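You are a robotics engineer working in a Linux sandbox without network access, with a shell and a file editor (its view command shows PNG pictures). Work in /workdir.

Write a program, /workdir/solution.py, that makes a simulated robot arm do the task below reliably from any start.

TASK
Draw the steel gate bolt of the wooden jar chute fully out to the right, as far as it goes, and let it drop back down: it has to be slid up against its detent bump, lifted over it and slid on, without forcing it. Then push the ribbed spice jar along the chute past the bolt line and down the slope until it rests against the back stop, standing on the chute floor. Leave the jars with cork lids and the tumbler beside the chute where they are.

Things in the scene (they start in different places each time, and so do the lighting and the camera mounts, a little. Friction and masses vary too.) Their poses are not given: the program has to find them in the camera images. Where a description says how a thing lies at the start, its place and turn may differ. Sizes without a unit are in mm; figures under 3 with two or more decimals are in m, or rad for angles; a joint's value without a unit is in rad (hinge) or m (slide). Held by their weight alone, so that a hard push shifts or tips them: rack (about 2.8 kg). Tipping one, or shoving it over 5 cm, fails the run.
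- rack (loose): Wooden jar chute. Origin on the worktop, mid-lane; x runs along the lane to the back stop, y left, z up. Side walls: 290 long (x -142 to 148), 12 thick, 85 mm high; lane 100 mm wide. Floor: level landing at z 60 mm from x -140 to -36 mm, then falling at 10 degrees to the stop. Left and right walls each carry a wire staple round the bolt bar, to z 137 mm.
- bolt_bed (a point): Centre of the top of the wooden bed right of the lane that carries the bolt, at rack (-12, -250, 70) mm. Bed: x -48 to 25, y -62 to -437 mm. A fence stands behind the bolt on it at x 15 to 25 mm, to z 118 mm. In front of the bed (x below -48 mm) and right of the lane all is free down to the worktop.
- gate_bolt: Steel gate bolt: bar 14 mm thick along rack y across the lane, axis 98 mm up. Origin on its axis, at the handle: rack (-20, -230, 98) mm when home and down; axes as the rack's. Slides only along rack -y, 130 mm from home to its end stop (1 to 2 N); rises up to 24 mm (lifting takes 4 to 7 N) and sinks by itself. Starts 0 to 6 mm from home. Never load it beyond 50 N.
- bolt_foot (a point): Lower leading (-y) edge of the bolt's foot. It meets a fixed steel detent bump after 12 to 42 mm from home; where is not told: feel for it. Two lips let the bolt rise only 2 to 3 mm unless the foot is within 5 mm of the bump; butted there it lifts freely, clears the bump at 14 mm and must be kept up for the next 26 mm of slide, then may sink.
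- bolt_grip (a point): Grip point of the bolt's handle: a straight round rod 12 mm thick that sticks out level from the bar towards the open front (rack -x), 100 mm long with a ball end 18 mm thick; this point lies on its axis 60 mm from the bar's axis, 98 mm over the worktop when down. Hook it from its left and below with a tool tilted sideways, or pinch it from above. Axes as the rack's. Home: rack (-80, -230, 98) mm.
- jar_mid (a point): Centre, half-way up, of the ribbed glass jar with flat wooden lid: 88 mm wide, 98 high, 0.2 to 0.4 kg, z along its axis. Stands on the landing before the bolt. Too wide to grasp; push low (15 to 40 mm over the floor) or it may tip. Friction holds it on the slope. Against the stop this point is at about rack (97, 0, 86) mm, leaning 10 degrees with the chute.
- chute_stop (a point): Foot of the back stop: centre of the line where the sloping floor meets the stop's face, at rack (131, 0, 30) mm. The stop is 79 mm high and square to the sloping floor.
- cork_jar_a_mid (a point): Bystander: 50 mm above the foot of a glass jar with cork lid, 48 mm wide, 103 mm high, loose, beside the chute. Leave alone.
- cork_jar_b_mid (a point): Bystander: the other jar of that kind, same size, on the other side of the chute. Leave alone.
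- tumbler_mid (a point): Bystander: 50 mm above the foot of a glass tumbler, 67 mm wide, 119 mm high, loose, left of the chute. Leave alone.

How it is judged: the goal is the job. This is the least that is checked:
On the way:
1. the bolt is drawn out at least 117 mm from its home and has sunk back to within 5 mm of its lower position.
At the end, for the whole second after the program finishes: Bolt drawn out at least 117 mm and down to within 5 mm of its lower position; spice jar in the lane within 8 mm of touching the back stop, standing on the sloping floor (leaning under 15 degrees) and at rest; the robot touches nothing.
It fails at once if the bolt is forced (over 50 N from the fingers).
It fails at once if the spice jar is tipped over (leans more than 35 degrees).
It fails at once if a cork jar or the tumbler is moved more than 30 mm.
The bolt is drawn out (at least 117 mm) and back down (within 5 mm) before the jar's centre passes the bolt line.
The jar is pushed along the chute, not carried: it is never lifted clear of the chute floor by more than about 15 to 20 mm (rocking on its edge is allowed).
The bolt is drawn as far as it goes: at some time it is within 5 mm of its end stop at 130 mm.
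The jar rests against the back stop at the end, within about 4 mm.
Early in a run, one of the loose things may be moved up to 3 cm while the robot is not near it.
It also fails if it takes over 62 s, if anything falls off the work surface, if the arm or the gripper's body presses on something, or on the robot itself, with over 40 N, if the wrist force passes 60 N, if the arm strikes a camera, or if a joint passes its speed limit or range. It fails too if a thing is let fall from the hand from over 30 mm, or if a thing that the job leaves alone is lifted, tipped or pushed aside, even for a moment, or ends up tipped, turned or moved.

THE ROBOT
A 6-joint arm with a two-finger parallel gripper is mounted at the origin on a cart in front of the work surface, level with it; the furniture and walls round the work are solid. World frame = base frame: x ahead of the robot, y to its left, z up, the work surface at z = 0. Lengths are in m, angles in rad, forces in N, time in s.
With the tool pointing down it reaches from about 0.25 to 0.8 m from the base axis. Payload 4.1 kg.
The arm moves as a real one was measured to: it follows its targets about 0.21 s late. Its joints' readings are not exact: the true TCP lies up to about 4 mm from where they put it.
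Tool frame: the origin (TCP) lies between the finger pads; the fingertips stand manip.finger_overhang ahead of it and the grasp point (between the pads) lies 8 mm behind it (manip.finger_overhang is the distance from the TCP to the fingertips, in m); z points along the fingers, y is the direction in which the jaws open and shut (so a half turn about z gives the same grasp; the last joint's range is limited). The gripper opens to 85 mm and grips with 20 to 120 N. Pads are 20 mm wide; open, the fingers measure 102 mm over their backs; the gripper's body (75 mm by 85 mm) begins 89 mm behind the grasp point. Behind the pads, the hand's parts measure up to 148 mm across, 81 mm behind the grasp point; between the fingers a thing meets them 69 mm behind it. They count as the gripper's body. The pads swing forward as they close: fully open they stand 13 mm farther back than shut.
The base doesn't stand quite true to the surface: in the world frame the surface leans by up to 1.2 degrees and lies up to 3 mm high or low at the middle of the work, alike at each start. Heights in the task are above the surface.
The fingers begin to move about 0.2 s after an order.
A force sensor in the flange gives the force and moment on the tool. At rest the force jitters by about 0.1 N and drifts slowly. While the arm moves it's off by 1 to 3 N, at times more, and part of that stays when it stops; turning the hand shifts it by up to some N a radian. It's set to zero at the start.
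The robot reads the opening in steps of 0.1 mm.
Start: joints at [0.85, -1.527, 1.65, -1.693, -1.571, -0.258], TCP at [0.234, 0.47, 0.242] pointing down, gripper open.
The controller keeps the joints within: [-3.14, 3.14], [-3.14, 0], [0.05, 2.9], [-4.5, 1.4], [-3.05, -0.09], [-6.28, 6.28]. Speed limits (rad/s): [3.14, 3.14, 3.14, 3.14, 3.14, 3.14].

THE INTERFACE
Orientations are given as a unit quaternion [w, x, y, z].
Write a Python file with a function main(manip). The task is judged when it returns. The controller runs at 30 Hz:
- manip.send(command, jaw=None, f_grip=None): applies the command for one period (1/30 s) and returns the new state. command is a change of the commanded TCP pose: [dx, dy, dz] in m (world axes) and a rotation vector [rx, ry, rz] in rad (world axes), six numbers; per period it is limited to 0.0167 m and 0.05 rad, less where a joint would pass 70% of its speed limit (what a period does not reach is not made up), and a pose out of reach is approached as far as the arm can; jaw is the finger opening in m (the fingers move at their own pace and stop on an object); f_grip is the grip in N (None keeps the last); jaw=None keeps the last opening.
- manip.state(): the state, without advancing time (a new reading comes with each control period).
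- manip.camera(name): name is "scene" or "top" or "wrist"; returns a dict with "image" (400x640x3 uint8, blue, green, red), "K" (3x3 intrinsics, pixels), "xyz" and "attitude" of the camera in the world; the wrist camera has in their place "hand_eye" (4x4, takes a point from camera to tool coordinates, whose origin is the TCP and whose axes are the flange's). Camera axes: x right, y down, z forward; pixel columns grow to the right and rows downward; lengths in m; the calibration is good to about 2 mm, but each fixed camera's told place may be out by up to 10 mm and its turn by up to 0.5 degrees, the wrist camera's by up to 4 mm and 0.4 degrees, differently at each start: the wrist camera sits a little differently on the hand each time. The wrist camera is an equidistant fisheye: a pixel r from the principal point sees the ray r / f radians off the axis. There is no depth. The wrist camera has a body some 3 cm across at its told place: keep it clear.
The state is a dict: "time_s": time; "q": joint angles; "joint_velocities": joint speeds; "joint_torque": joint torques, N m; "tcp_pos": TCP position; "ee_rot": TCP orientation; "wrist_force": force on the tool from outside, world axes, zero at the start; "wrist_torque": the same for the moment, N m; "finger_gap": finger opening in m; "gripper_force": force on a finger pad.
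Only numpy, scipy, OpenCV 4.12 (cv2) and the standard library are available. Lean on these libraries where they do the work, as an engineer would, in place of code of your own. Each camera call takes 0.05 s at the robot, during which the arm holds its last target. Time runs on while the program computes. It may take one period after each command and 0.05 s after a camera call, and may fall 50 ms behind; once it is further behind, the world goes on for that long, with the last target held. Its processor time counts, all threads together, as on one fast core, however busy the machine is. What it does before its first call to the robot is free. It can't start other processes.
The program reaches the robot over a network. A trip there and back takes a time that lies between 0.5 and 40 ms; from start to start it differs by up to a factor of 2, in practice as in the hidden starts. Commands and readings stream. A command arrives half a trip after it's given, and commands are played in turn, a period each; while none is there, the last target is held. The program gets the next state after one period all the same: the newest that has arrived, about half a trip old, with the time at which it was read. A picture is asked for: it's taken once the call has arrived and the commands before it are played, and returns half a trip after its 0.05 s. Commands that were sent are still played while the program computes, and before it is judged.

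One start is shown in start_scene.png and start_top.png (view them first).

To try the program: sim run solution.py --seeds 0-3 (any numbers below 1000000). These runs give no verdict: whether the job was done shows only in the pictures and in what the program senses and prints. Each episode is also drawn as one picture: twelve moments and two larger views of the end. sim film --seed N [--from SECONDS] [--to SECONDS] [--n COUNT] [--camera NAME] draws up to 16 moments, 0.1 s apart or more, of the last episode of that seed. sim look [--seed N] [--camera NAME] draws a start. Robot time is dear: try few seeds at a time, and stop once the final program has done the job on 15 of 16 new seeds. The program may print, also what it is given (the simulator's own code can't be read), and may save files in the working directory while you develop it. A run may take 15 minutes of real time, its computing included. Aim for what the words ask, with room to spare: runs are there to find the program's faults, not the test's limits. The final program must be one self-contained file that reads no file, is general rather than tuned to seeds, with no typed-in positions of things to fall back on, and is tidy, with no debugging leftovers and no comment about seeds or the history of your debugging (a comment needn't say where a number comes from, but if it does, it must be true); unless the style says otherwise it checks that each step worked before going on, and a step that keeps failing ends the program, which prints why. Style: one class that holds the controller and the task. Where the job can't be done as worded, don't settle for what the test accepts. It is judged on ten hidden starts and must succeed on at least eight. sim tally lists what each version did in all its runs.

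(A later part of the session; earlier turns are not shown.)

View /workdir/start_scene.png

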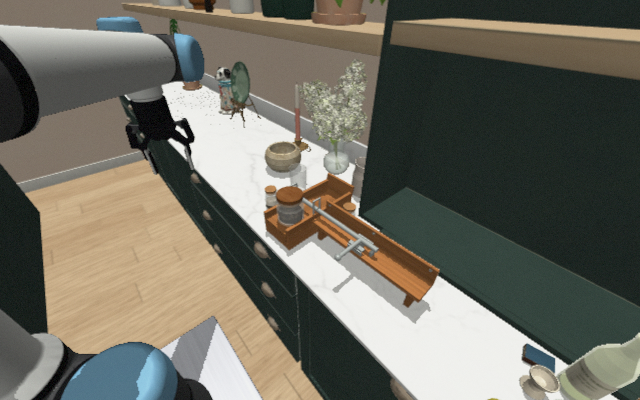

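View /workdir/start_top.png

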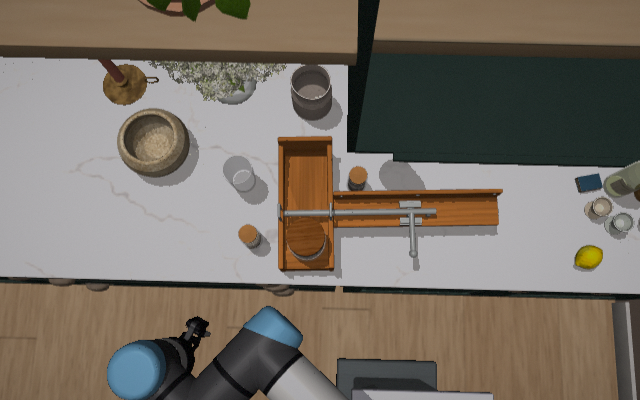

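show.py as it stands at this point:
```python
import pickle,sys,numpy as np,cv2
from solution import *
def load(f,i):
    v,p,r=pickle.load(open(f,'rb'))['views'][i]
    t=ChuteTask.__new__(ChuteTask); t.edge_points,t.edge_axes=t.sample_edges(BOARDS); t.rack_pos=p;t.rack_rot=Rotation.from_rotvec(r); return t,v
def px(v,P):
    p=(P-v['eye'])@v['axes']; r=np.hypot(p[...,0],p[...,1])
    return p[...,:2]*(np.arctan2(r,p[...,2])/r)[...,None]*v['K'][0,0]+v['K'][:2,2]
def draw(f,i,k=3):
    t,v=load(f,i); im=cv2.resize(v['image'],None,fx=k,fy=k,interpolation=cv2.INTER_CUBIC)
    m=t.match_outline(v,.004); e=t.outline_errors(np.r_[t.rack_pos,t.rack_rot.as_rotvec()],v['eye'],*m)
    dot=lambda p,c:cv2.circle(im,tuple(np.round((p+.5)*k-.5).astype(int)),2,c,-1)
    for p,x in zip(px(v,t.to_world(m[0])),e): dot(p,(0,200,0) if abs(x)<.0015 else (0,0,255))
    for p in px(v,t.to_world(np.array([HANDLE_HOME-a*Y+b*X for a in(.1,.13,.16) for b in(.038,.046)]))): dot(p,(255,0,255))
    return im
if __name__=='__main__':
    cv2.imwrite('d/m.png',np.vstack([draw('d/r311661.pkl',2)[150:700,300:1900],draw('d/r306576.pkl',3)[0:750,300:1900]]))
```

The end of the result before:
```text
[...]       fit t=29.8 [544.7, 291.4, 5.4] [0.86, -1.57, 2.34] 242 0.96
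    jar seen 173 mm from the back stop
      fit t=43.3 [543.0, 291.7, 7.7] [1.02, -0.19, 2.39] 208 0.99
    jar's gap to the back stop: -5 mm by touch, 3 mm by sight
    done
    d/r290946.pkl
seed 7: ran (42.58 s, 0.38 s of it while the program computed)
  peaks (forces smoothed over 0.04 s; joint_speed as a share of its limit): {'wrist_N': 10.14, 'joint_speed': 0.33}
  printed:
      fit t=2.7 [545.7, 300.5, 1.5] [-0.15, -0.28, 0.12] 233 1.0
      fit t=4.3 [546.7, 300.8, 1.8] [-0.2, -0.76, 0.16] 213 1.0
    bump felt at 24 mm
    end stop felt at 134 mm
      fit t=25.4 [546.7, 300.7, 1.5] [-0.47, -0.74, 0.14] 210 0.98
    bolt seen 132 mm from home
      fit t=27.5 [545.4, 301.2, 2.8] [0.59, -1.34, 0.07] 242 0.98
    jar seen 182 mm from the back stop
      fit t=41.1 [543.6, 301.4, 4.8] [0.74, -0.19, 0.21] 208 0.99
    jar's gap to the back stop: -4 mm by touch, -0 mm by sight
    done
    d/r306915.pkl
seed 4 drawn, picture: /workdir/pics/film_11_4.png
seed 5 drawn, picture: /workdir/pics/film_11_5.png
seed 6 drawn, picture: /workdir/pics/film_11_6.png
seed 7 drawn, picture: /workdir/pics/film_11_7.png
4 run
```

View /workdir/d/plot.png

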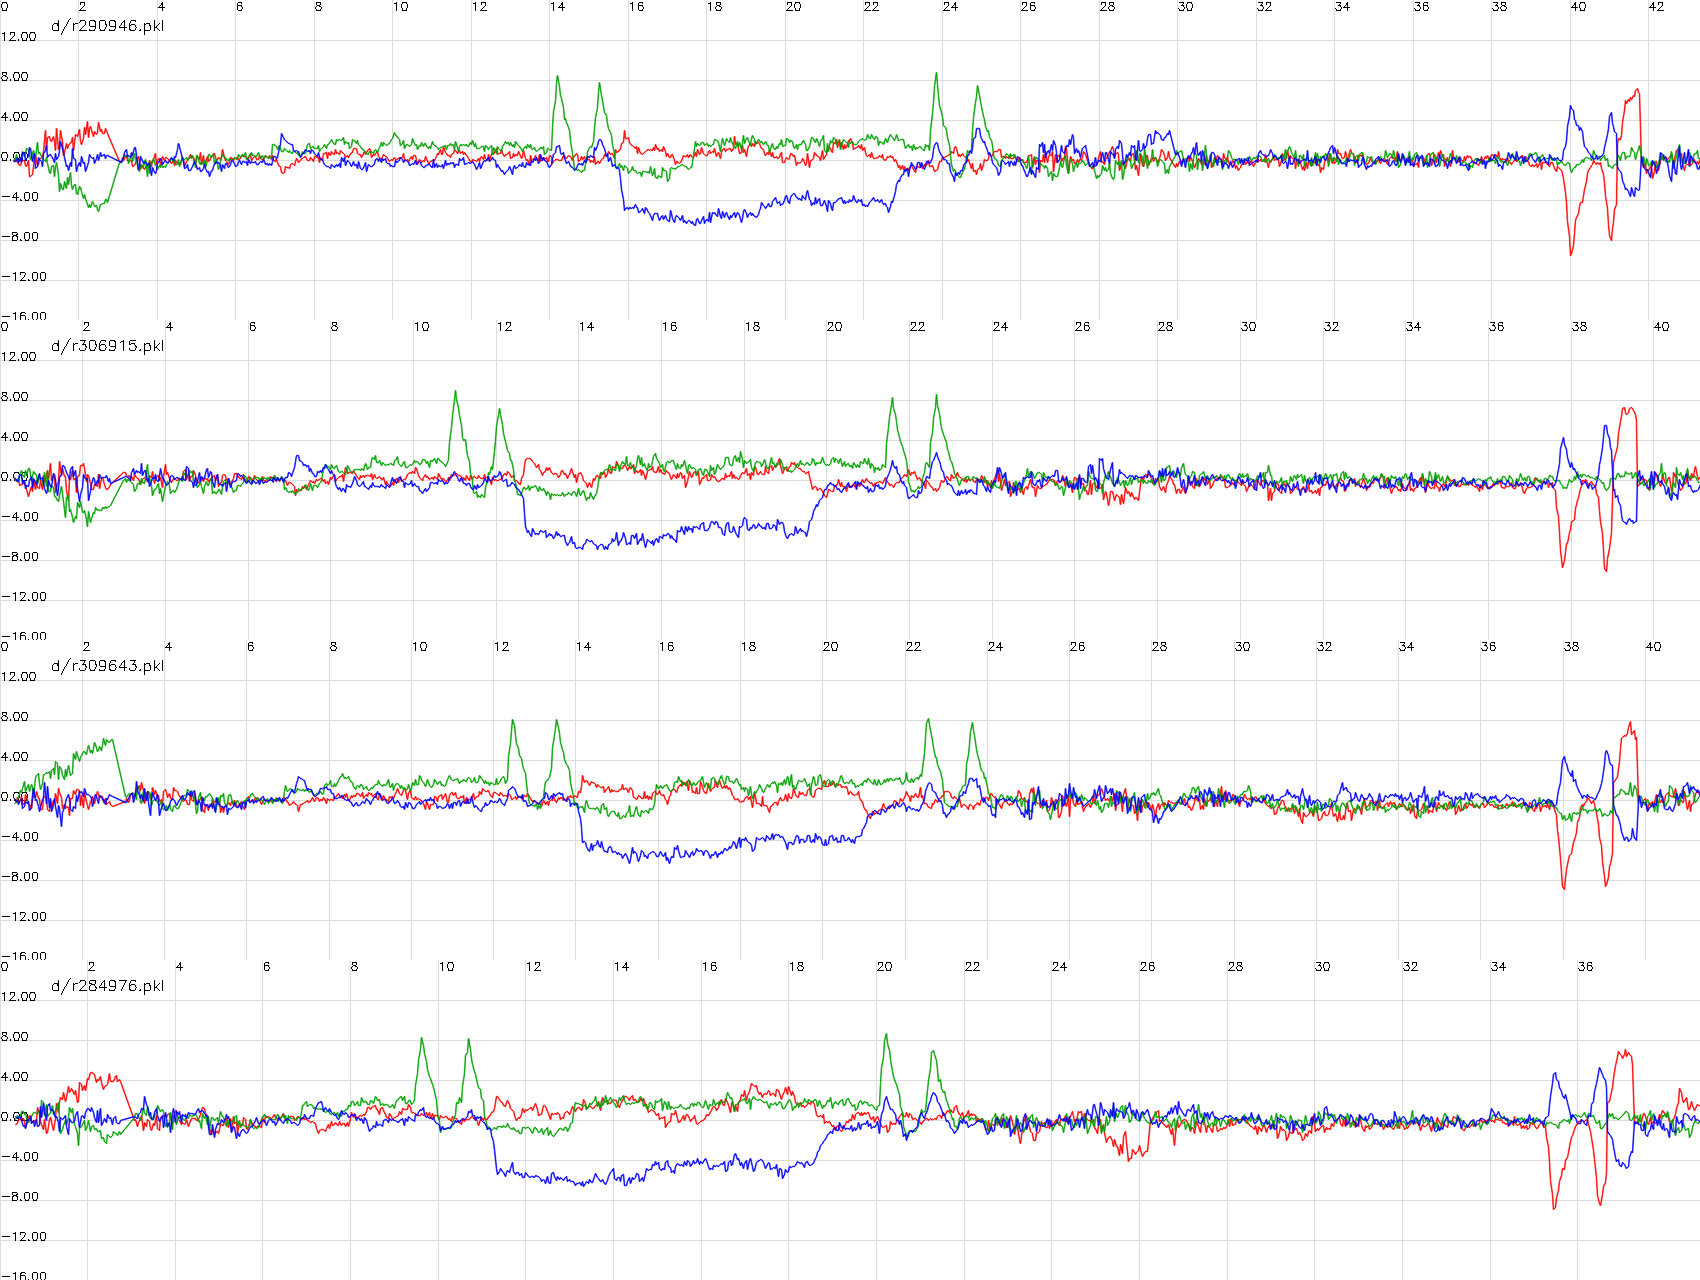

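```bash
cd /workdir; sim film --seed 6 --from 31.5 --to 42.5 --n 12 --camera wrist; python3 -c "
from show import *
I=[]
for f in ['d/r290946.pkl','d/r306915.pkl','d/r311661.pkl']:
    t,v=load(f,4); t.fit_rack(v); k=4; im=cv2.resize(v['image'],None,fx=k,fy=k,interpolation=cv2.INTER_CUBIC)
    foot,ax=t.floor_frame(JAR_END_STATION); a=np.linspace(0,6.28,40); c=np.c_[np.cos(a),np.sin(a),0*a]
    for p in px(v,t.to_world(foot+(c*LID_RADIUS+JAR_HEIGHT*Z)@ax.T)): cv2.circle(im,tuple(np.round((p+.5)*k-.5).astype(int)),1,(255,255,0),-1)
    I.append(im[150:850,1050:1550])
cv2.imwrite('d/m.png',np.hstack(I))"; cp $(ls -t pics/part_*_6.png|head -1) d/f.png
```

View /workdir/d/f.png

View /workdir/d/m.png

```bash
cd /workdir; cat solution.py
```

```text
picture: /workdir/pics/part_1_6.png
```

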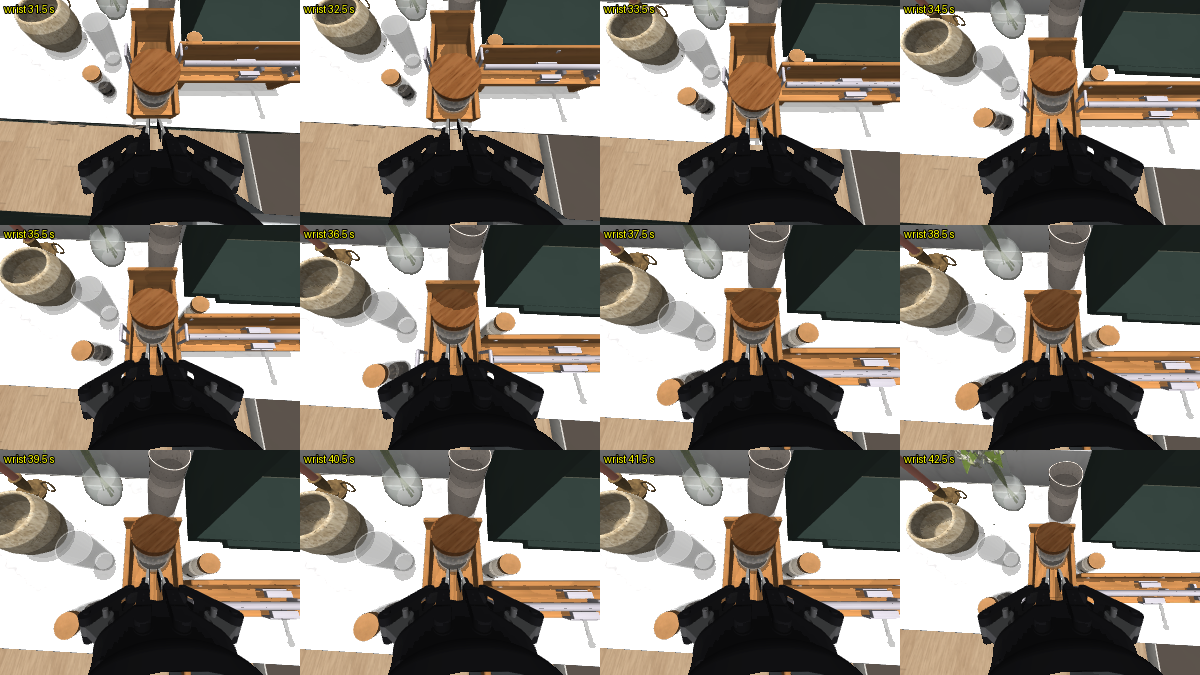

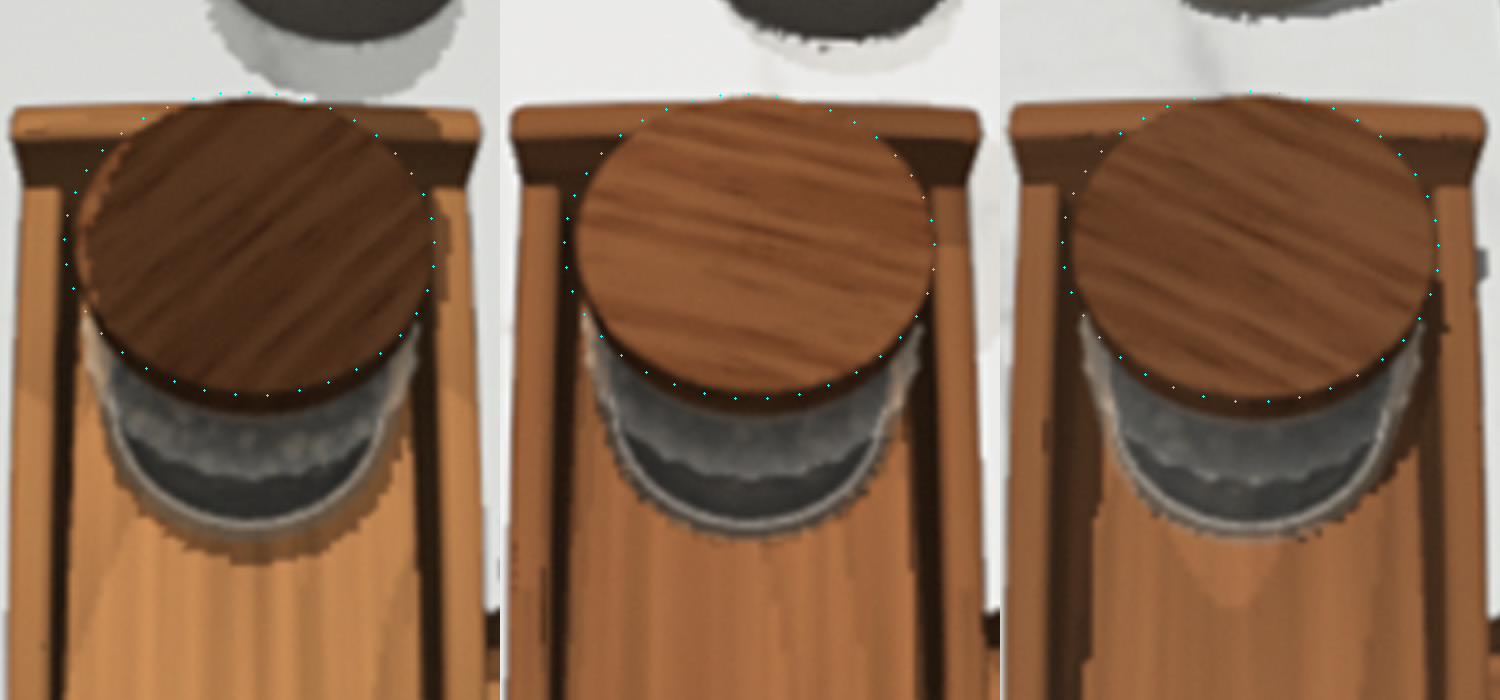

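```text
"""Draw the gate bolt of the jar chute, then push the spice jar down to the back stop.

The top camera finds the rack roughly and the wrist camera fits its outline. All motion is
then planned in the rack's frame; the bump and both stops are felt with the force sensor.
"""
from collections import deque

import cv2
import numpy as np
from scipy.optimize import least_squares
from scipy.spatial.transform import Rotation

DT = 1 / 30
X, Y, Z = np.eye(3)

# The rack in its own frame, as boxes (low corner, high corner).
BOARDS = 1e-3 * np.array([
    [[-142, 50, 0], [148, 62, 85]],       # left wall
    [[-142, -62, 0], [148, -50, 85]],     # right wall
    [[-48, -437, 58], [25, -62, 70]],     # bed
    [[15, -437, 70], [25, -62, 118]],     # fence
])
OCCLUDERS = 1e-3 * np.array([
    [[-140, -50, 0], [140, 50, 60]],      # floor
    [[-145, -52, 60], [-25, 52, 160]],    # room for the jar on the landing
    [[130, -64, 0], [165, 64, 115]],      # back stop
])
EDGE_BLEED = 0.6            # pixels by which the wood looks too small against the bright worktop

# The bolt; travel is counted from home.
HANDLE_HOME = np.array([-0.080, -0.230, 0.098])
HANDLE_THICKNESS = 0.012
BUMP_NEAREST, BUMP_FARTHEST = 0.012, 0.042
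BOLT_TRAVEL = 0.130
BOLT_LIFT = 0.019           # clears the bump at 14 mm, tops out at 24 mm
BOLT_CARRY = 0.036          # has to stay up for 26 mm

# The chute and the jar.
LANDING_Z, CREST_X, STOP_X = 0.060, -0.036, 0.131
SLOPE = np.radians(10)
JAR_RADIUS, JAR_HEIGHT, LID_RADIUS = 0.044, 0.098, 0.042
JAR_END_STATION = (STOP_X - CREST_X) / np.cos(SLOPE) - JAR_RADIUS
PUSH_HEIGHT = 0.026
PUSH_TILT = np.radians(25)  # keeps the hand clear of the jar's lid

# The hand.
OPEN_GAP, PUSH_GAP = 0.040, 0.016
GRIP_FORCE = 20
GRIP_Z = HANDLE_HOME[2] - 0.005
LOOK_Z = 0.210              # TCP height that clears everything on the rack
POSE_MARGIN = 0.010         # allowance for camera and joint errors together
FEEL_SPEED = 0.006
CONTACT_RISE, CONTACT_FORCE = 3.0, 8.0
ADMITTANCE = 1.5e-4         # m/s per N, along the axes in which the hand gives way
TRIES = 3


class ChuteTask:
    """Perception, motion and the steps of the job. A step that fails raises RuntimeError."""

    def __init__(self, manip):
        self.edge_points, self.edge_axes = self.sample_edges(BOARDS)
        self.manip = manip
        self.state = manip.state()
        self.target_pos = np.array(self.state["tcp_pos"])
        self.target_rot = self.rotation(self.state["ee_rot"])
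        self.jaw = OPEN_GAP
        self.soft_axes = np.zeros(3)
        self.forces = deque([self.state["wrist_force"]], maxlen=4)
        self.force_zero = np.zeros(3)
        self.rack_pos = self.rack_rot = None

    # ---------------------------------------------------------------- geometry

    @staticmethod
    def rotation(quat):
        return Rotation.from_quat(np.roll(quat, -1))

    @staticmethod
    def sample_edges(boxes, pitch=0.005):
        """Points along all edges of the boxes, and the direction of the edge at each."""
        points, axes = [], []
        for box in boxes:
            for k, axis in enumerate((X, Y, Z)):
                spans = list(box.T)
                spans[k] = np.arange(box[0, k] + pitch, box[1, k] - pitch / 2, pitch)
                points.append(np.stack(np.meshgrid(*spans), -1).reshape(-1, 3))
                axes.append(np.tile(axis, (len(points[-1]), 1)))
        return np.concatenate(points), np.concatenate(axes)

    @staticmethod
    def rays_hit(eye, points, boxes):
        """Whether the line from the eye through each point meets any of the boxes."""
        t = (boxes[None] - eye) / (points - eye)[:, None, None, :]
        return (t.min(2).max(-1) < t.max(2).min(-1)).any(1)

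    @staticmethod
    def unit(vectors):
        return vectors / np.linalg.norm(vectors, axis=-1, keepdims=True)

    def to_world(self, points):
        return points @ self.rack_rot.as_matrix().T + self.rack_pos

    def to_rack(self, points):
        return (points - self.rack_pos) @ self.rack_rot.as_matrix()

    # ---------------------------------------------------------------- vision

    @staticmethod
    def is_wood(image, saturation=100):
        hsv = cv2.cvtColor(image, cv2.COLOR_BGR2HSV)
        return cv2.inRange(hsv, (4, saturation, 25), (20, 255, 255)) > 0

    def top_view(self):
        view = self.manip.camera("top")
        return dict(view, fisheye=False, eye=view["xyz"], axes=self.rotation(view["attitude"]).as_matrix())

    def wrist_view(self):
        """A wrist picture taken at rest, with the camera's pose in the world."""
        self.hold(0.4)
        view = self.manip.camera("wrist")
        tool = self.rotation(self.state["ee_rot"]).as_matrix()
        return dict(view, fisheye=True, eye=self.state["tcp_pos"] + tool @ view["hand_eye"][:3, 3],
                    axes=tool @ view["hand_eye"][:3, :3])

    @staticmethod
    def colours(view, points):
        """The colours that a view shows at a 2-D array of world points."""
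        rays = (points - view["eye"]) @ view["axes"]
        radius = np.linalg.norm(rays[..., :2], axis=-1, keepdims=True) + 1e-12
        scale = np.arctan2(radius, rays[..., 2:]) / radius if view["fisheye"] else 1 / rays[..., 2:]
        pixels = rays[..., :2] * scale * np.diag(view["K"])[:2] + view["K"][:2, 2]
        return cv2.remap(view["image"], pixels.astype(np.float32), None, cv2.INTER_LINEAR)

    def find_rack(self, view):
        """Place the rack roughly by matching its plan against the wood in a view from above."""
        cell = 0.005
        xs, ys = np.arange(0.1, 1.0, cell), np.arange(-0.8, 0.9, cell)
        plane = np.stack(np.broadcast_arrays(xs, ys[:, None], BOARDS[0, 1, 2]), -1)
        wood = self.is_wood(self.colours(view, plane)).astype(np.float32)

        half = 96
        plan = np.zeros((2 * half + 1, 2 * half + 1), np.float32)
        for box in np.concatenate([BOARDS, OCCLUDERS[:1]]):
            low, high = (np.round(box[:, :2] / cell).astype(int) + half).tolist()
            cv2.rectangle(plan, low, high, 1, cv2.FILLED)
        rim = cv2.dilate(plan, np.ones((7, 7))) - plan
        kernel = plan / plan.sum() - rim / rim.sum()

        matches = []
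        for yaw in range(-40, 41, 2):
            turned = cv2.warpAffine(kernel, cv2.getRotationMatrix2D((half, half), -yaw, 1), plan.shape)
            _, score, _, place = cv2.minMaxLoc(cv2.filter2D(wood, -1, turned, borderType=cv2.BORDER_CONSTANT))
            matches.append((score, place, yaw))
        score, (column, row), yaw = max(matches)
        if score < 0.4:
            raise RuntimeError("the rack is not to be seen")
        self.rack_pos = np.array([xs[column], ys[row], 0])
        self.rack_rot = Rotation.from_euler("z", yaw, degrees=True)

    def match_outline(self, view, reach):
        """Search across the expected outline for the edge of the wood.

        Returns the model's points and edge directions, and the world points found for them.
        """
        eye, points = self.to_rack(view["eye"]), self.edge_points
        outward = self.unit(np.cross(points - eye, self.edge_axes))
        outward[self.rays_hit(eye, points + 3e-4 * outward, BOARDS)] *= -1
        free = ~(self.rays_hit(eye, points + 3e-4 * outward, BOARDS)
                 | self.rays_hit(eye, points + 3e-3 * outward, np.concatenate([BOARDS, OCCLUDERS])))
        points, axes, outward = points[free], self.edge_axes[free], outward[free]

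        offsets = np.arange(-reach - 0.003, reach + 0.003, 0.0005)
        strips = self.colours(view, self.to_world(points[:, None] + outward[:, None] * offsets[:, None]))
        wood, strips = self.is_wood(strips), strips.astype(float)
        leaves_wood = wood[:, :-10] & ~wood[:, 10:]
        contrast = np.linalg.norm(strips[:, 7:-3] - strips[:, 3:-7], axis=2) * leaves_wood
        peaks = contrast.argmax(1)
        against_worktop = strips[np.arange(len(peaks)), peaks + 10].min(1) > 70
        found = (contrast.max(1) > 15) & against_worktop
        near_peak = abs(np.arange(contrast.shape[1]) - peaks[:, None]) <= 3
        weights = (contrast ** 2 * near_peak)[found]
        shift = weights @ offsets[5:-5] / weights.sum(1)
        shift += EDGE_BLEED * np.linalg.norm(points[found] - eye, axis=1) / view["K"][0, 0]
        return points[found], axes[found], self.to_world(points[found] + outward[found] * shift[:, None])

    def outline_errors(self, pose, eye, points, axes, seen):
        """Distances of the sight lines from the model's edges, and a weak pull towards level."""
        turn = Rotation.from_rotvec(pose[3:])
        normals = self.unit(np.cross(seen - eye, turn.apply(axes)))
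        return np.r_[((turn.apply(points) + pose[:3] - seen) * normals).sum(1), 0.1 * pose[3:5]]

    def fit_rack(self, view):
        """Refine the rack's pose on a wrist view, narrowing the search in stages."""
        before = self.rack_pos, self.rack_rot
        for reach in (0.036, 0.02, 0.012, 0.006, 0.004):
            match = self.match_outline(view, reach)
            if len(match[0]) < 80:
                break
            fit = least_squares(self.outline_errors, np.r_[self.rack_pos, self.rack_rot.as_rotvec()],
                                args=(view["eye"], *match), loss="soft_l1", f_scale=reach / 6)
            self.rack_pos, self.rack_rot = fit.x[:3], Rotation.from_rotvec(fit.x[3:])
        else:
            on_worktop = abs(fit.x[2]) < 0.015 and np.linalg.norm(fit.x[3:5]) < np.radians(4)
            close = abs(fit.fun[:-2]) < 0.0015
            along_lane, along_bed, _ = match[1][close].sum(0)
            if on_worktop and close.mean() > 0.6 and min(along_lane, along_bed) >= 30:
                return
        self.rack_pos, self.rack_rot = before
        raise RuntimeError("the rack's outline does not fit the wrist picture")

    def find_drawn_bolt(self, view):
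        """The bolt's travel, from where its handle hides the wood near the end of the bed."""
        travels = BOLT_TRAVEL + np.arange(-0.03, 0.03, 0.0005)
        points = HANDLE_HOME - travels[:, None, None] * Y + np.linspace(0.038, 0.046, 9)[:, None] * X
        steel = self.is_wood(self.colours(view, self.to_world(points)), saturation=65).mean(1) < 0.5
        if not steel.any():
            raise RuntimeError("the handle is not to be seen near the end stop")
        return np.median(travels[steel])

    def find_jar(self, view):
        """The jar's station (see floor_frame): the one at which the rim of its lid stands out best."""
        stations = np.arange(-0.10, JAR_END_STATION + 0.01, 0.001)
        sides = np.linspace(-0.008, 0.008, 9)
        angles = np.linspace(0, 2 * np.pi, 48, endpoint=False)
        circle = np.outer(np.cos(angles), X) + np.outer(np.sin(angles), Y)
        rims = np.array([circle * (LID_RADIUS + d) + JAR_HEIGHT * Z for d in (-0.002, 0.002)])
        lids = np.array([foot + rims @ axes.T for foot, axes in map(self.floor_frame, stations)])
        points = self.to_world(lids[:, None] + sides[:, None, None, None] * Y)
        shades = np.log(self.colours(view, points.reshape(len(stations), -1, 3)) + 10.0).reshape(points.shape)
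        contrast = np.linalg.norm(shades[:, :, 0] - shades[:, :, 1], axis=-1)
        scores = np.minimum(contrast, 0.6).mean(-1).max(-1)
        if scores.max() < 0.25:
            raise RuntimeError("the jar's lid is not to be seen in the lane")
        return stations[scores.argmax()]

    # ---------------------------------------------------------------- motion, in the rack's frame

    @property
    def tcp(self):
        return self.to_rack(self.state["tcp_pos"])

    @property
    def target(self):
        return self.to_rack(self.target_pos)

    def force(self, samples=2):
        mean = np.mean(list(self.forces)[-samples:], axis=0)
        return self.rack_rot.inv().apply(mean - self.force_zero)

    def tare(self):
        self.force_zero = np.mean(self.forces, axis=0)

    def step(self, shift=(0, 0, 0), turn=(0, 0, 0)):
        """One control period: a shift in rack axes and a turn in world axes."""
        shift = self.rack_rot.apply(shift + self.soft_axes * self.force() * ADMITTANCE * DT)
        self.target_pos = self.target_pos + shift
        self.target_rot = Rotation.from_rotvec(turn) * self.target_rot
        self.state = self.manip.send(np.r_[shift, turn], jaw=self.jaw, f_grip=GRIP_FORCE)
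        self.forces.append(self.state["wrist_force"])

    def hold(self, seconds):
        for _ in range(round(seconds / DT)):
            self.step()

    def halt(self):
        """Take back the part of the target that the lagging arm has not reached yet."""
        back = self.tcp - self.target
        count = int(np.linalg.norm(back) / 0.008) + 1
        for _ in range(count):
            self.step(back / count)

    def move(self, goal, speed=0.2, tilt=None, limit=15):
        """Move smoothly in a line; tilt swings the fingers from straight down towards the back stop.

        Halts and returns False if the force against the motion passes the limit.
        """
        shift, turn = goal - self.target, np.zeros(3)
        if tilt is not None:
            attitude = self.rack_rot * Rotation.from_euler("xy", [np.pi, -tilt])
            turn = (attitude * self.target_rot.inv()).as_rotvec()
        seconds = max(np.linalg.norm(shift) / speed, np.linalg.norm(turn) / 0.6, 0.2)
        phases = np.linspace(0, np.pi, round(seconds / DT) + 1)
        for share in np.diff(-np.cos(phases) / 2):
            self.step(shift * share, turn * share)
            if -self.force() @ shift > limit * np.linalg.norm(shift):
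                self.halt()
                return False
        return True

    def travel(self, goal, speed=0.2, tilt=None):
        """A move during which nothing should be touched."""
        self.tare()
        if not self.move(np.array(goal), speed, tilt, limit=20):
            raise RuntimeError("the hand met an obstacle")

    def feel(self, direction, distance):
        """Creep along a direction until the resistance climbs; False if it never does."""
        resistance = deque(maxlen=45)
        for _ in range(round(distance / (FEEL_SPEED * DT))):
            self.step(direction * FEEL_SPEED * DT)
            resistance.append(-self.force() @ direction)
            if resistance[-1] > min(max(np.median(resistance), 1.5) + CONTACT_RISE, CONTACT_FORCE):
                self.halt()
                self.hold(0.2)
                return True
        return False

    def butt(self, direction, distance):
        """Feel for something fixed: it counts once it is met twice at the same place."""
        end, last = self.target @ direction + distance, -np.inf
        while self.feel(direction, end - self.target @ direction):
            if self.tcp @ direction - last < 0.001:
                return True
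            last = self.tcp @ direction
            self.move(self.target - 0.001 * direction)
            self.hold(0.2)
        return False

    # ---------------------------------------------------------------- the bolt

    def bolt_travel(self):
        return HANDLE_HOME[1] - self.target[1]

    def move_to_height(self, height, speed, limit):
        return self.move(np.r_[self.target[:2], height], speed, limit=limit)

    def open_hand(self):
        self.jaw, self.soft_axes = OPEN_GAP, np.zeros(3)
        if self.state["finger_gap"] < OPEN_GAP - 0.005:
            self.hold(0.6)

    def locate_rack(self):
        self.find_rack(self.top_view())

    def approach_handle(self):
        """Find the rack afresh on the way, since it may have been moved in the meantime."""
        self.open_hand()
        if self.target[2] < LOOK_Z:
            self.travel([*self.target[:2], LOOK_Z], speed=0.12)
        self.travel([-0.10, -0.16, 0.25], tilt=0)
        view = self.wrist_view()
        self.find_rack(view)
        self.fit_rack(view)
        self.travel(HANDLE_HOME + 0.07 * Z, speed=0.12, tilt=0)
        self.fit_rack(self.wrist_view())

    def grip_handle(self):
        """Pinch the handle in the middle of the bolt's free play, so that it slides to the pads' centre."""
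        self.approach_handle()
        grip = np.r_[HANDLE_HOME[:2], GRIP_Z] - BUMP_NEAREST / 2 * Y
        self.travel(grip + 0.05 * Z, speed=0.08, tilt=0)
        self.travel(grip, speed=0.06)
        self.hold(0.4)
        self.tare()
        self.soft_axes = X + Y + Z
        for gap in np.linspace(0.030, 0.008, 36):
            self.jaw = gap
            self.step()
        self.jaw = 0.0
        self.hold(0.4)
        if abs(self.state["finger_gap"] - HANDLE_THICKNESS) > 0.004:
            raise RuntimeError("the handle is not between the fingers")

    def pass_bump(self):
        """Slide up against the bump, ease off, lift, carry the foot across and set it down."""
        self.move_to_height(GRIP_Z, 0.015, limit=5)
        self.soft_axes = X + Z
        if not self.butt(-Y, BUMP_FARTHEST + 1.5 * POSE_MARGIN - self.bolt_travel()):
            raise RuntimeError("the bump was not felt")
        print(f"bump felt at {1e3 * self.bolt_travel():.0f} mm")
        self.move(self.target + 0.001 * Y)
        self.soft_axes, down = X, self.target[2]
        # The first part of the lift is slow, in case the lips still hold the bolt down.
        if not (self.move_to_height(down + 0.007, 0.007, limit=11)
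                and self.move_to_height(down + BOLT_LIFT, 0.02, limit=13)):
            raise RuntimeError("the bolt does not lift")
        self.hold(0.2)
        if not self.move(self.target - BOLT_CARRY * Y, 0.02, limit=CONTACT_FORCE):
            raise RuntimeError("the lifted bolt does not pass the bump")
        self.move_to_height(down + 0.001, 0.02, limit=3)
        if self.target[2] > down + 0.004:
            raise RuntimeError("the bolt does not sink behind the bump")

    def draw_to_stop(self):
        self.soft_axes = X + Z
        self.move(self.target - (BOLT_TRAVEL - POSE_MARGIN - self.bolt_travel()) * Y, 0.03, limit=CONTACT_FORCE)
        if not self.butt(-Y, BOLT_TRAVEL + 1.5 * POSE_MARGIN - self.bolt_travel()):
            raise RuntimeError("the bolt's end stop was not felt")
        print(f"end stop felt at {1e3 * self.bolt_travel():.0f} mm")
        if self.bolt_travel() < BOLT_TRAVEL - POSE_MARGIN:
            raise RuntimeError("the bolt sticks short of its end stop")
        if self.tcp[2] > GRIP_Z + 0.005:
            raise RuntimeError("the bolt is not down")
        self.move(self.target + 0.0005 * Y)

    def release_handle(self):
        self.open_hand()
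        self.travel([*self.target[:2], 0.15], speed=0.1)
        self.travel([-0.09, -0.26, LOOK_Z], speed=0.15)
        view = self.wrist_view()
        self.fit_rack(view)
        travel = self.find_drawn_bolt(view)
        print(f"bolt seen {1e3 * travel:.0f} mm from home")
        if travel < BOLT_TRAVEL - 0.006:
            raise RuntimeError("the bolt is not fully drawn")

    # ---------------------------------------------------------------- the jar

    @staticmethod
    def floor_frame(station):
        """The mid-lane floor point at a station (distance past the crest), and the floor's axes there."""
        tilt = SLOPE if station > 0 else 0
        along = np.cos(tilt) * X - np.sin(tilt) * Z
        return np.array([CREST_X, 0, LANDING_Z]) + station * along, np.c_[along, Y, np.cross(along, Y)]

    def push_pose(self, station):
        """The TCP that puts the fingertips' leading corners on the back of a jar at this station."""
        foot, axes = self.floor_frame(station - JAR_RADIUS)
        corner = Rotation.from_euler("xy", [np.pi, -PUSH_TILT]).apply([0.010, 0, self.manip.finger_overhang])
        return foot + PUSH_HEIGHT * axes[:, 2] - corner

    def look_for_jar(self, x, tilt):
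        self.travel([x, 0, LOOK_Z], speed=0.16, tilt=tilt)
        view = self.wrist_view()
        self.fit_rack(view)
        return self.find_jar(view)

    def push_jar(self):
        """Push low with both fingertips, following the floor, until the back stop is felt."""
        self.jaw = PUSH_GAP
        start = self.look_for_jar(-0.17, PUSH_TILT)
        print(f"jar seen {1e3 * (JAR_END_STATION - start):.0f} mm from the back stop")
        behind = self.push_pose(start - 2.5 * POSE_MARGIN)
        self.travel([behind[0], 0, LOOK_Z], tilt=PUSH_TILT)
        self.travel(behind, speed=0.1)
        self.hold(0.4)
        self.tare()
        downhill = self.floor_frame(JAR_END_STATION)[1][:, 0]
        stations = [station for station in (JAR_RADIUS, JAR_END_STATION - POSE_MARGIN) if station > start]
        butted = (all(self.move(self.push_pose(station), 0.035, limit=CONTACT_FORCE) for station in stations)
                  and self.butt(downhill, 4 * POSE_MARGIN))
        short = (self.push_pose(JAR_END_STATION) - self.tcp) @ downhill
        self.travel(self.target - 0.015 * downhill, speed=0.025)
        self.travel(self.target + 0.04 * Z, speed=0.08)
        if not butted or short > POSE_MARGIN:
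            raise RuntimeError("the jar did not reach the back stop")
        gap = JAR_END_STATION - self.look_for_jar(-0.02, np.radians(15))
        print(f"jar's gap to the back stop: {1e3 * short:.0f} mm by touch, {1e3 * gap:.0f} mm by sight")
        if gap > 0.006:
            raise RuntimeError("the jar stands off the back stop")

    # ---------------------------------------------------------------- the job

    def attempt(self, stage):
        for count in range(1, TRIES + 1):
            try:
                stage()
                return True
            except RuntimeError as error:
                print(f"{stage.__name__}, try {count} of {TRIES}: {error}")
        return False

    def run(self):
        for stage in (self.locate_rack, self.grip_handle, self.pass_bump, self.draw_to_stop,
                      self.release_handle, self.push_jar):
            if not self.attempt(stage):
                print(f"stopped: {stage.__name__} keeps failing")
                return
        print("done")


def main(manip):
    ChuteTask(manip).run()
```

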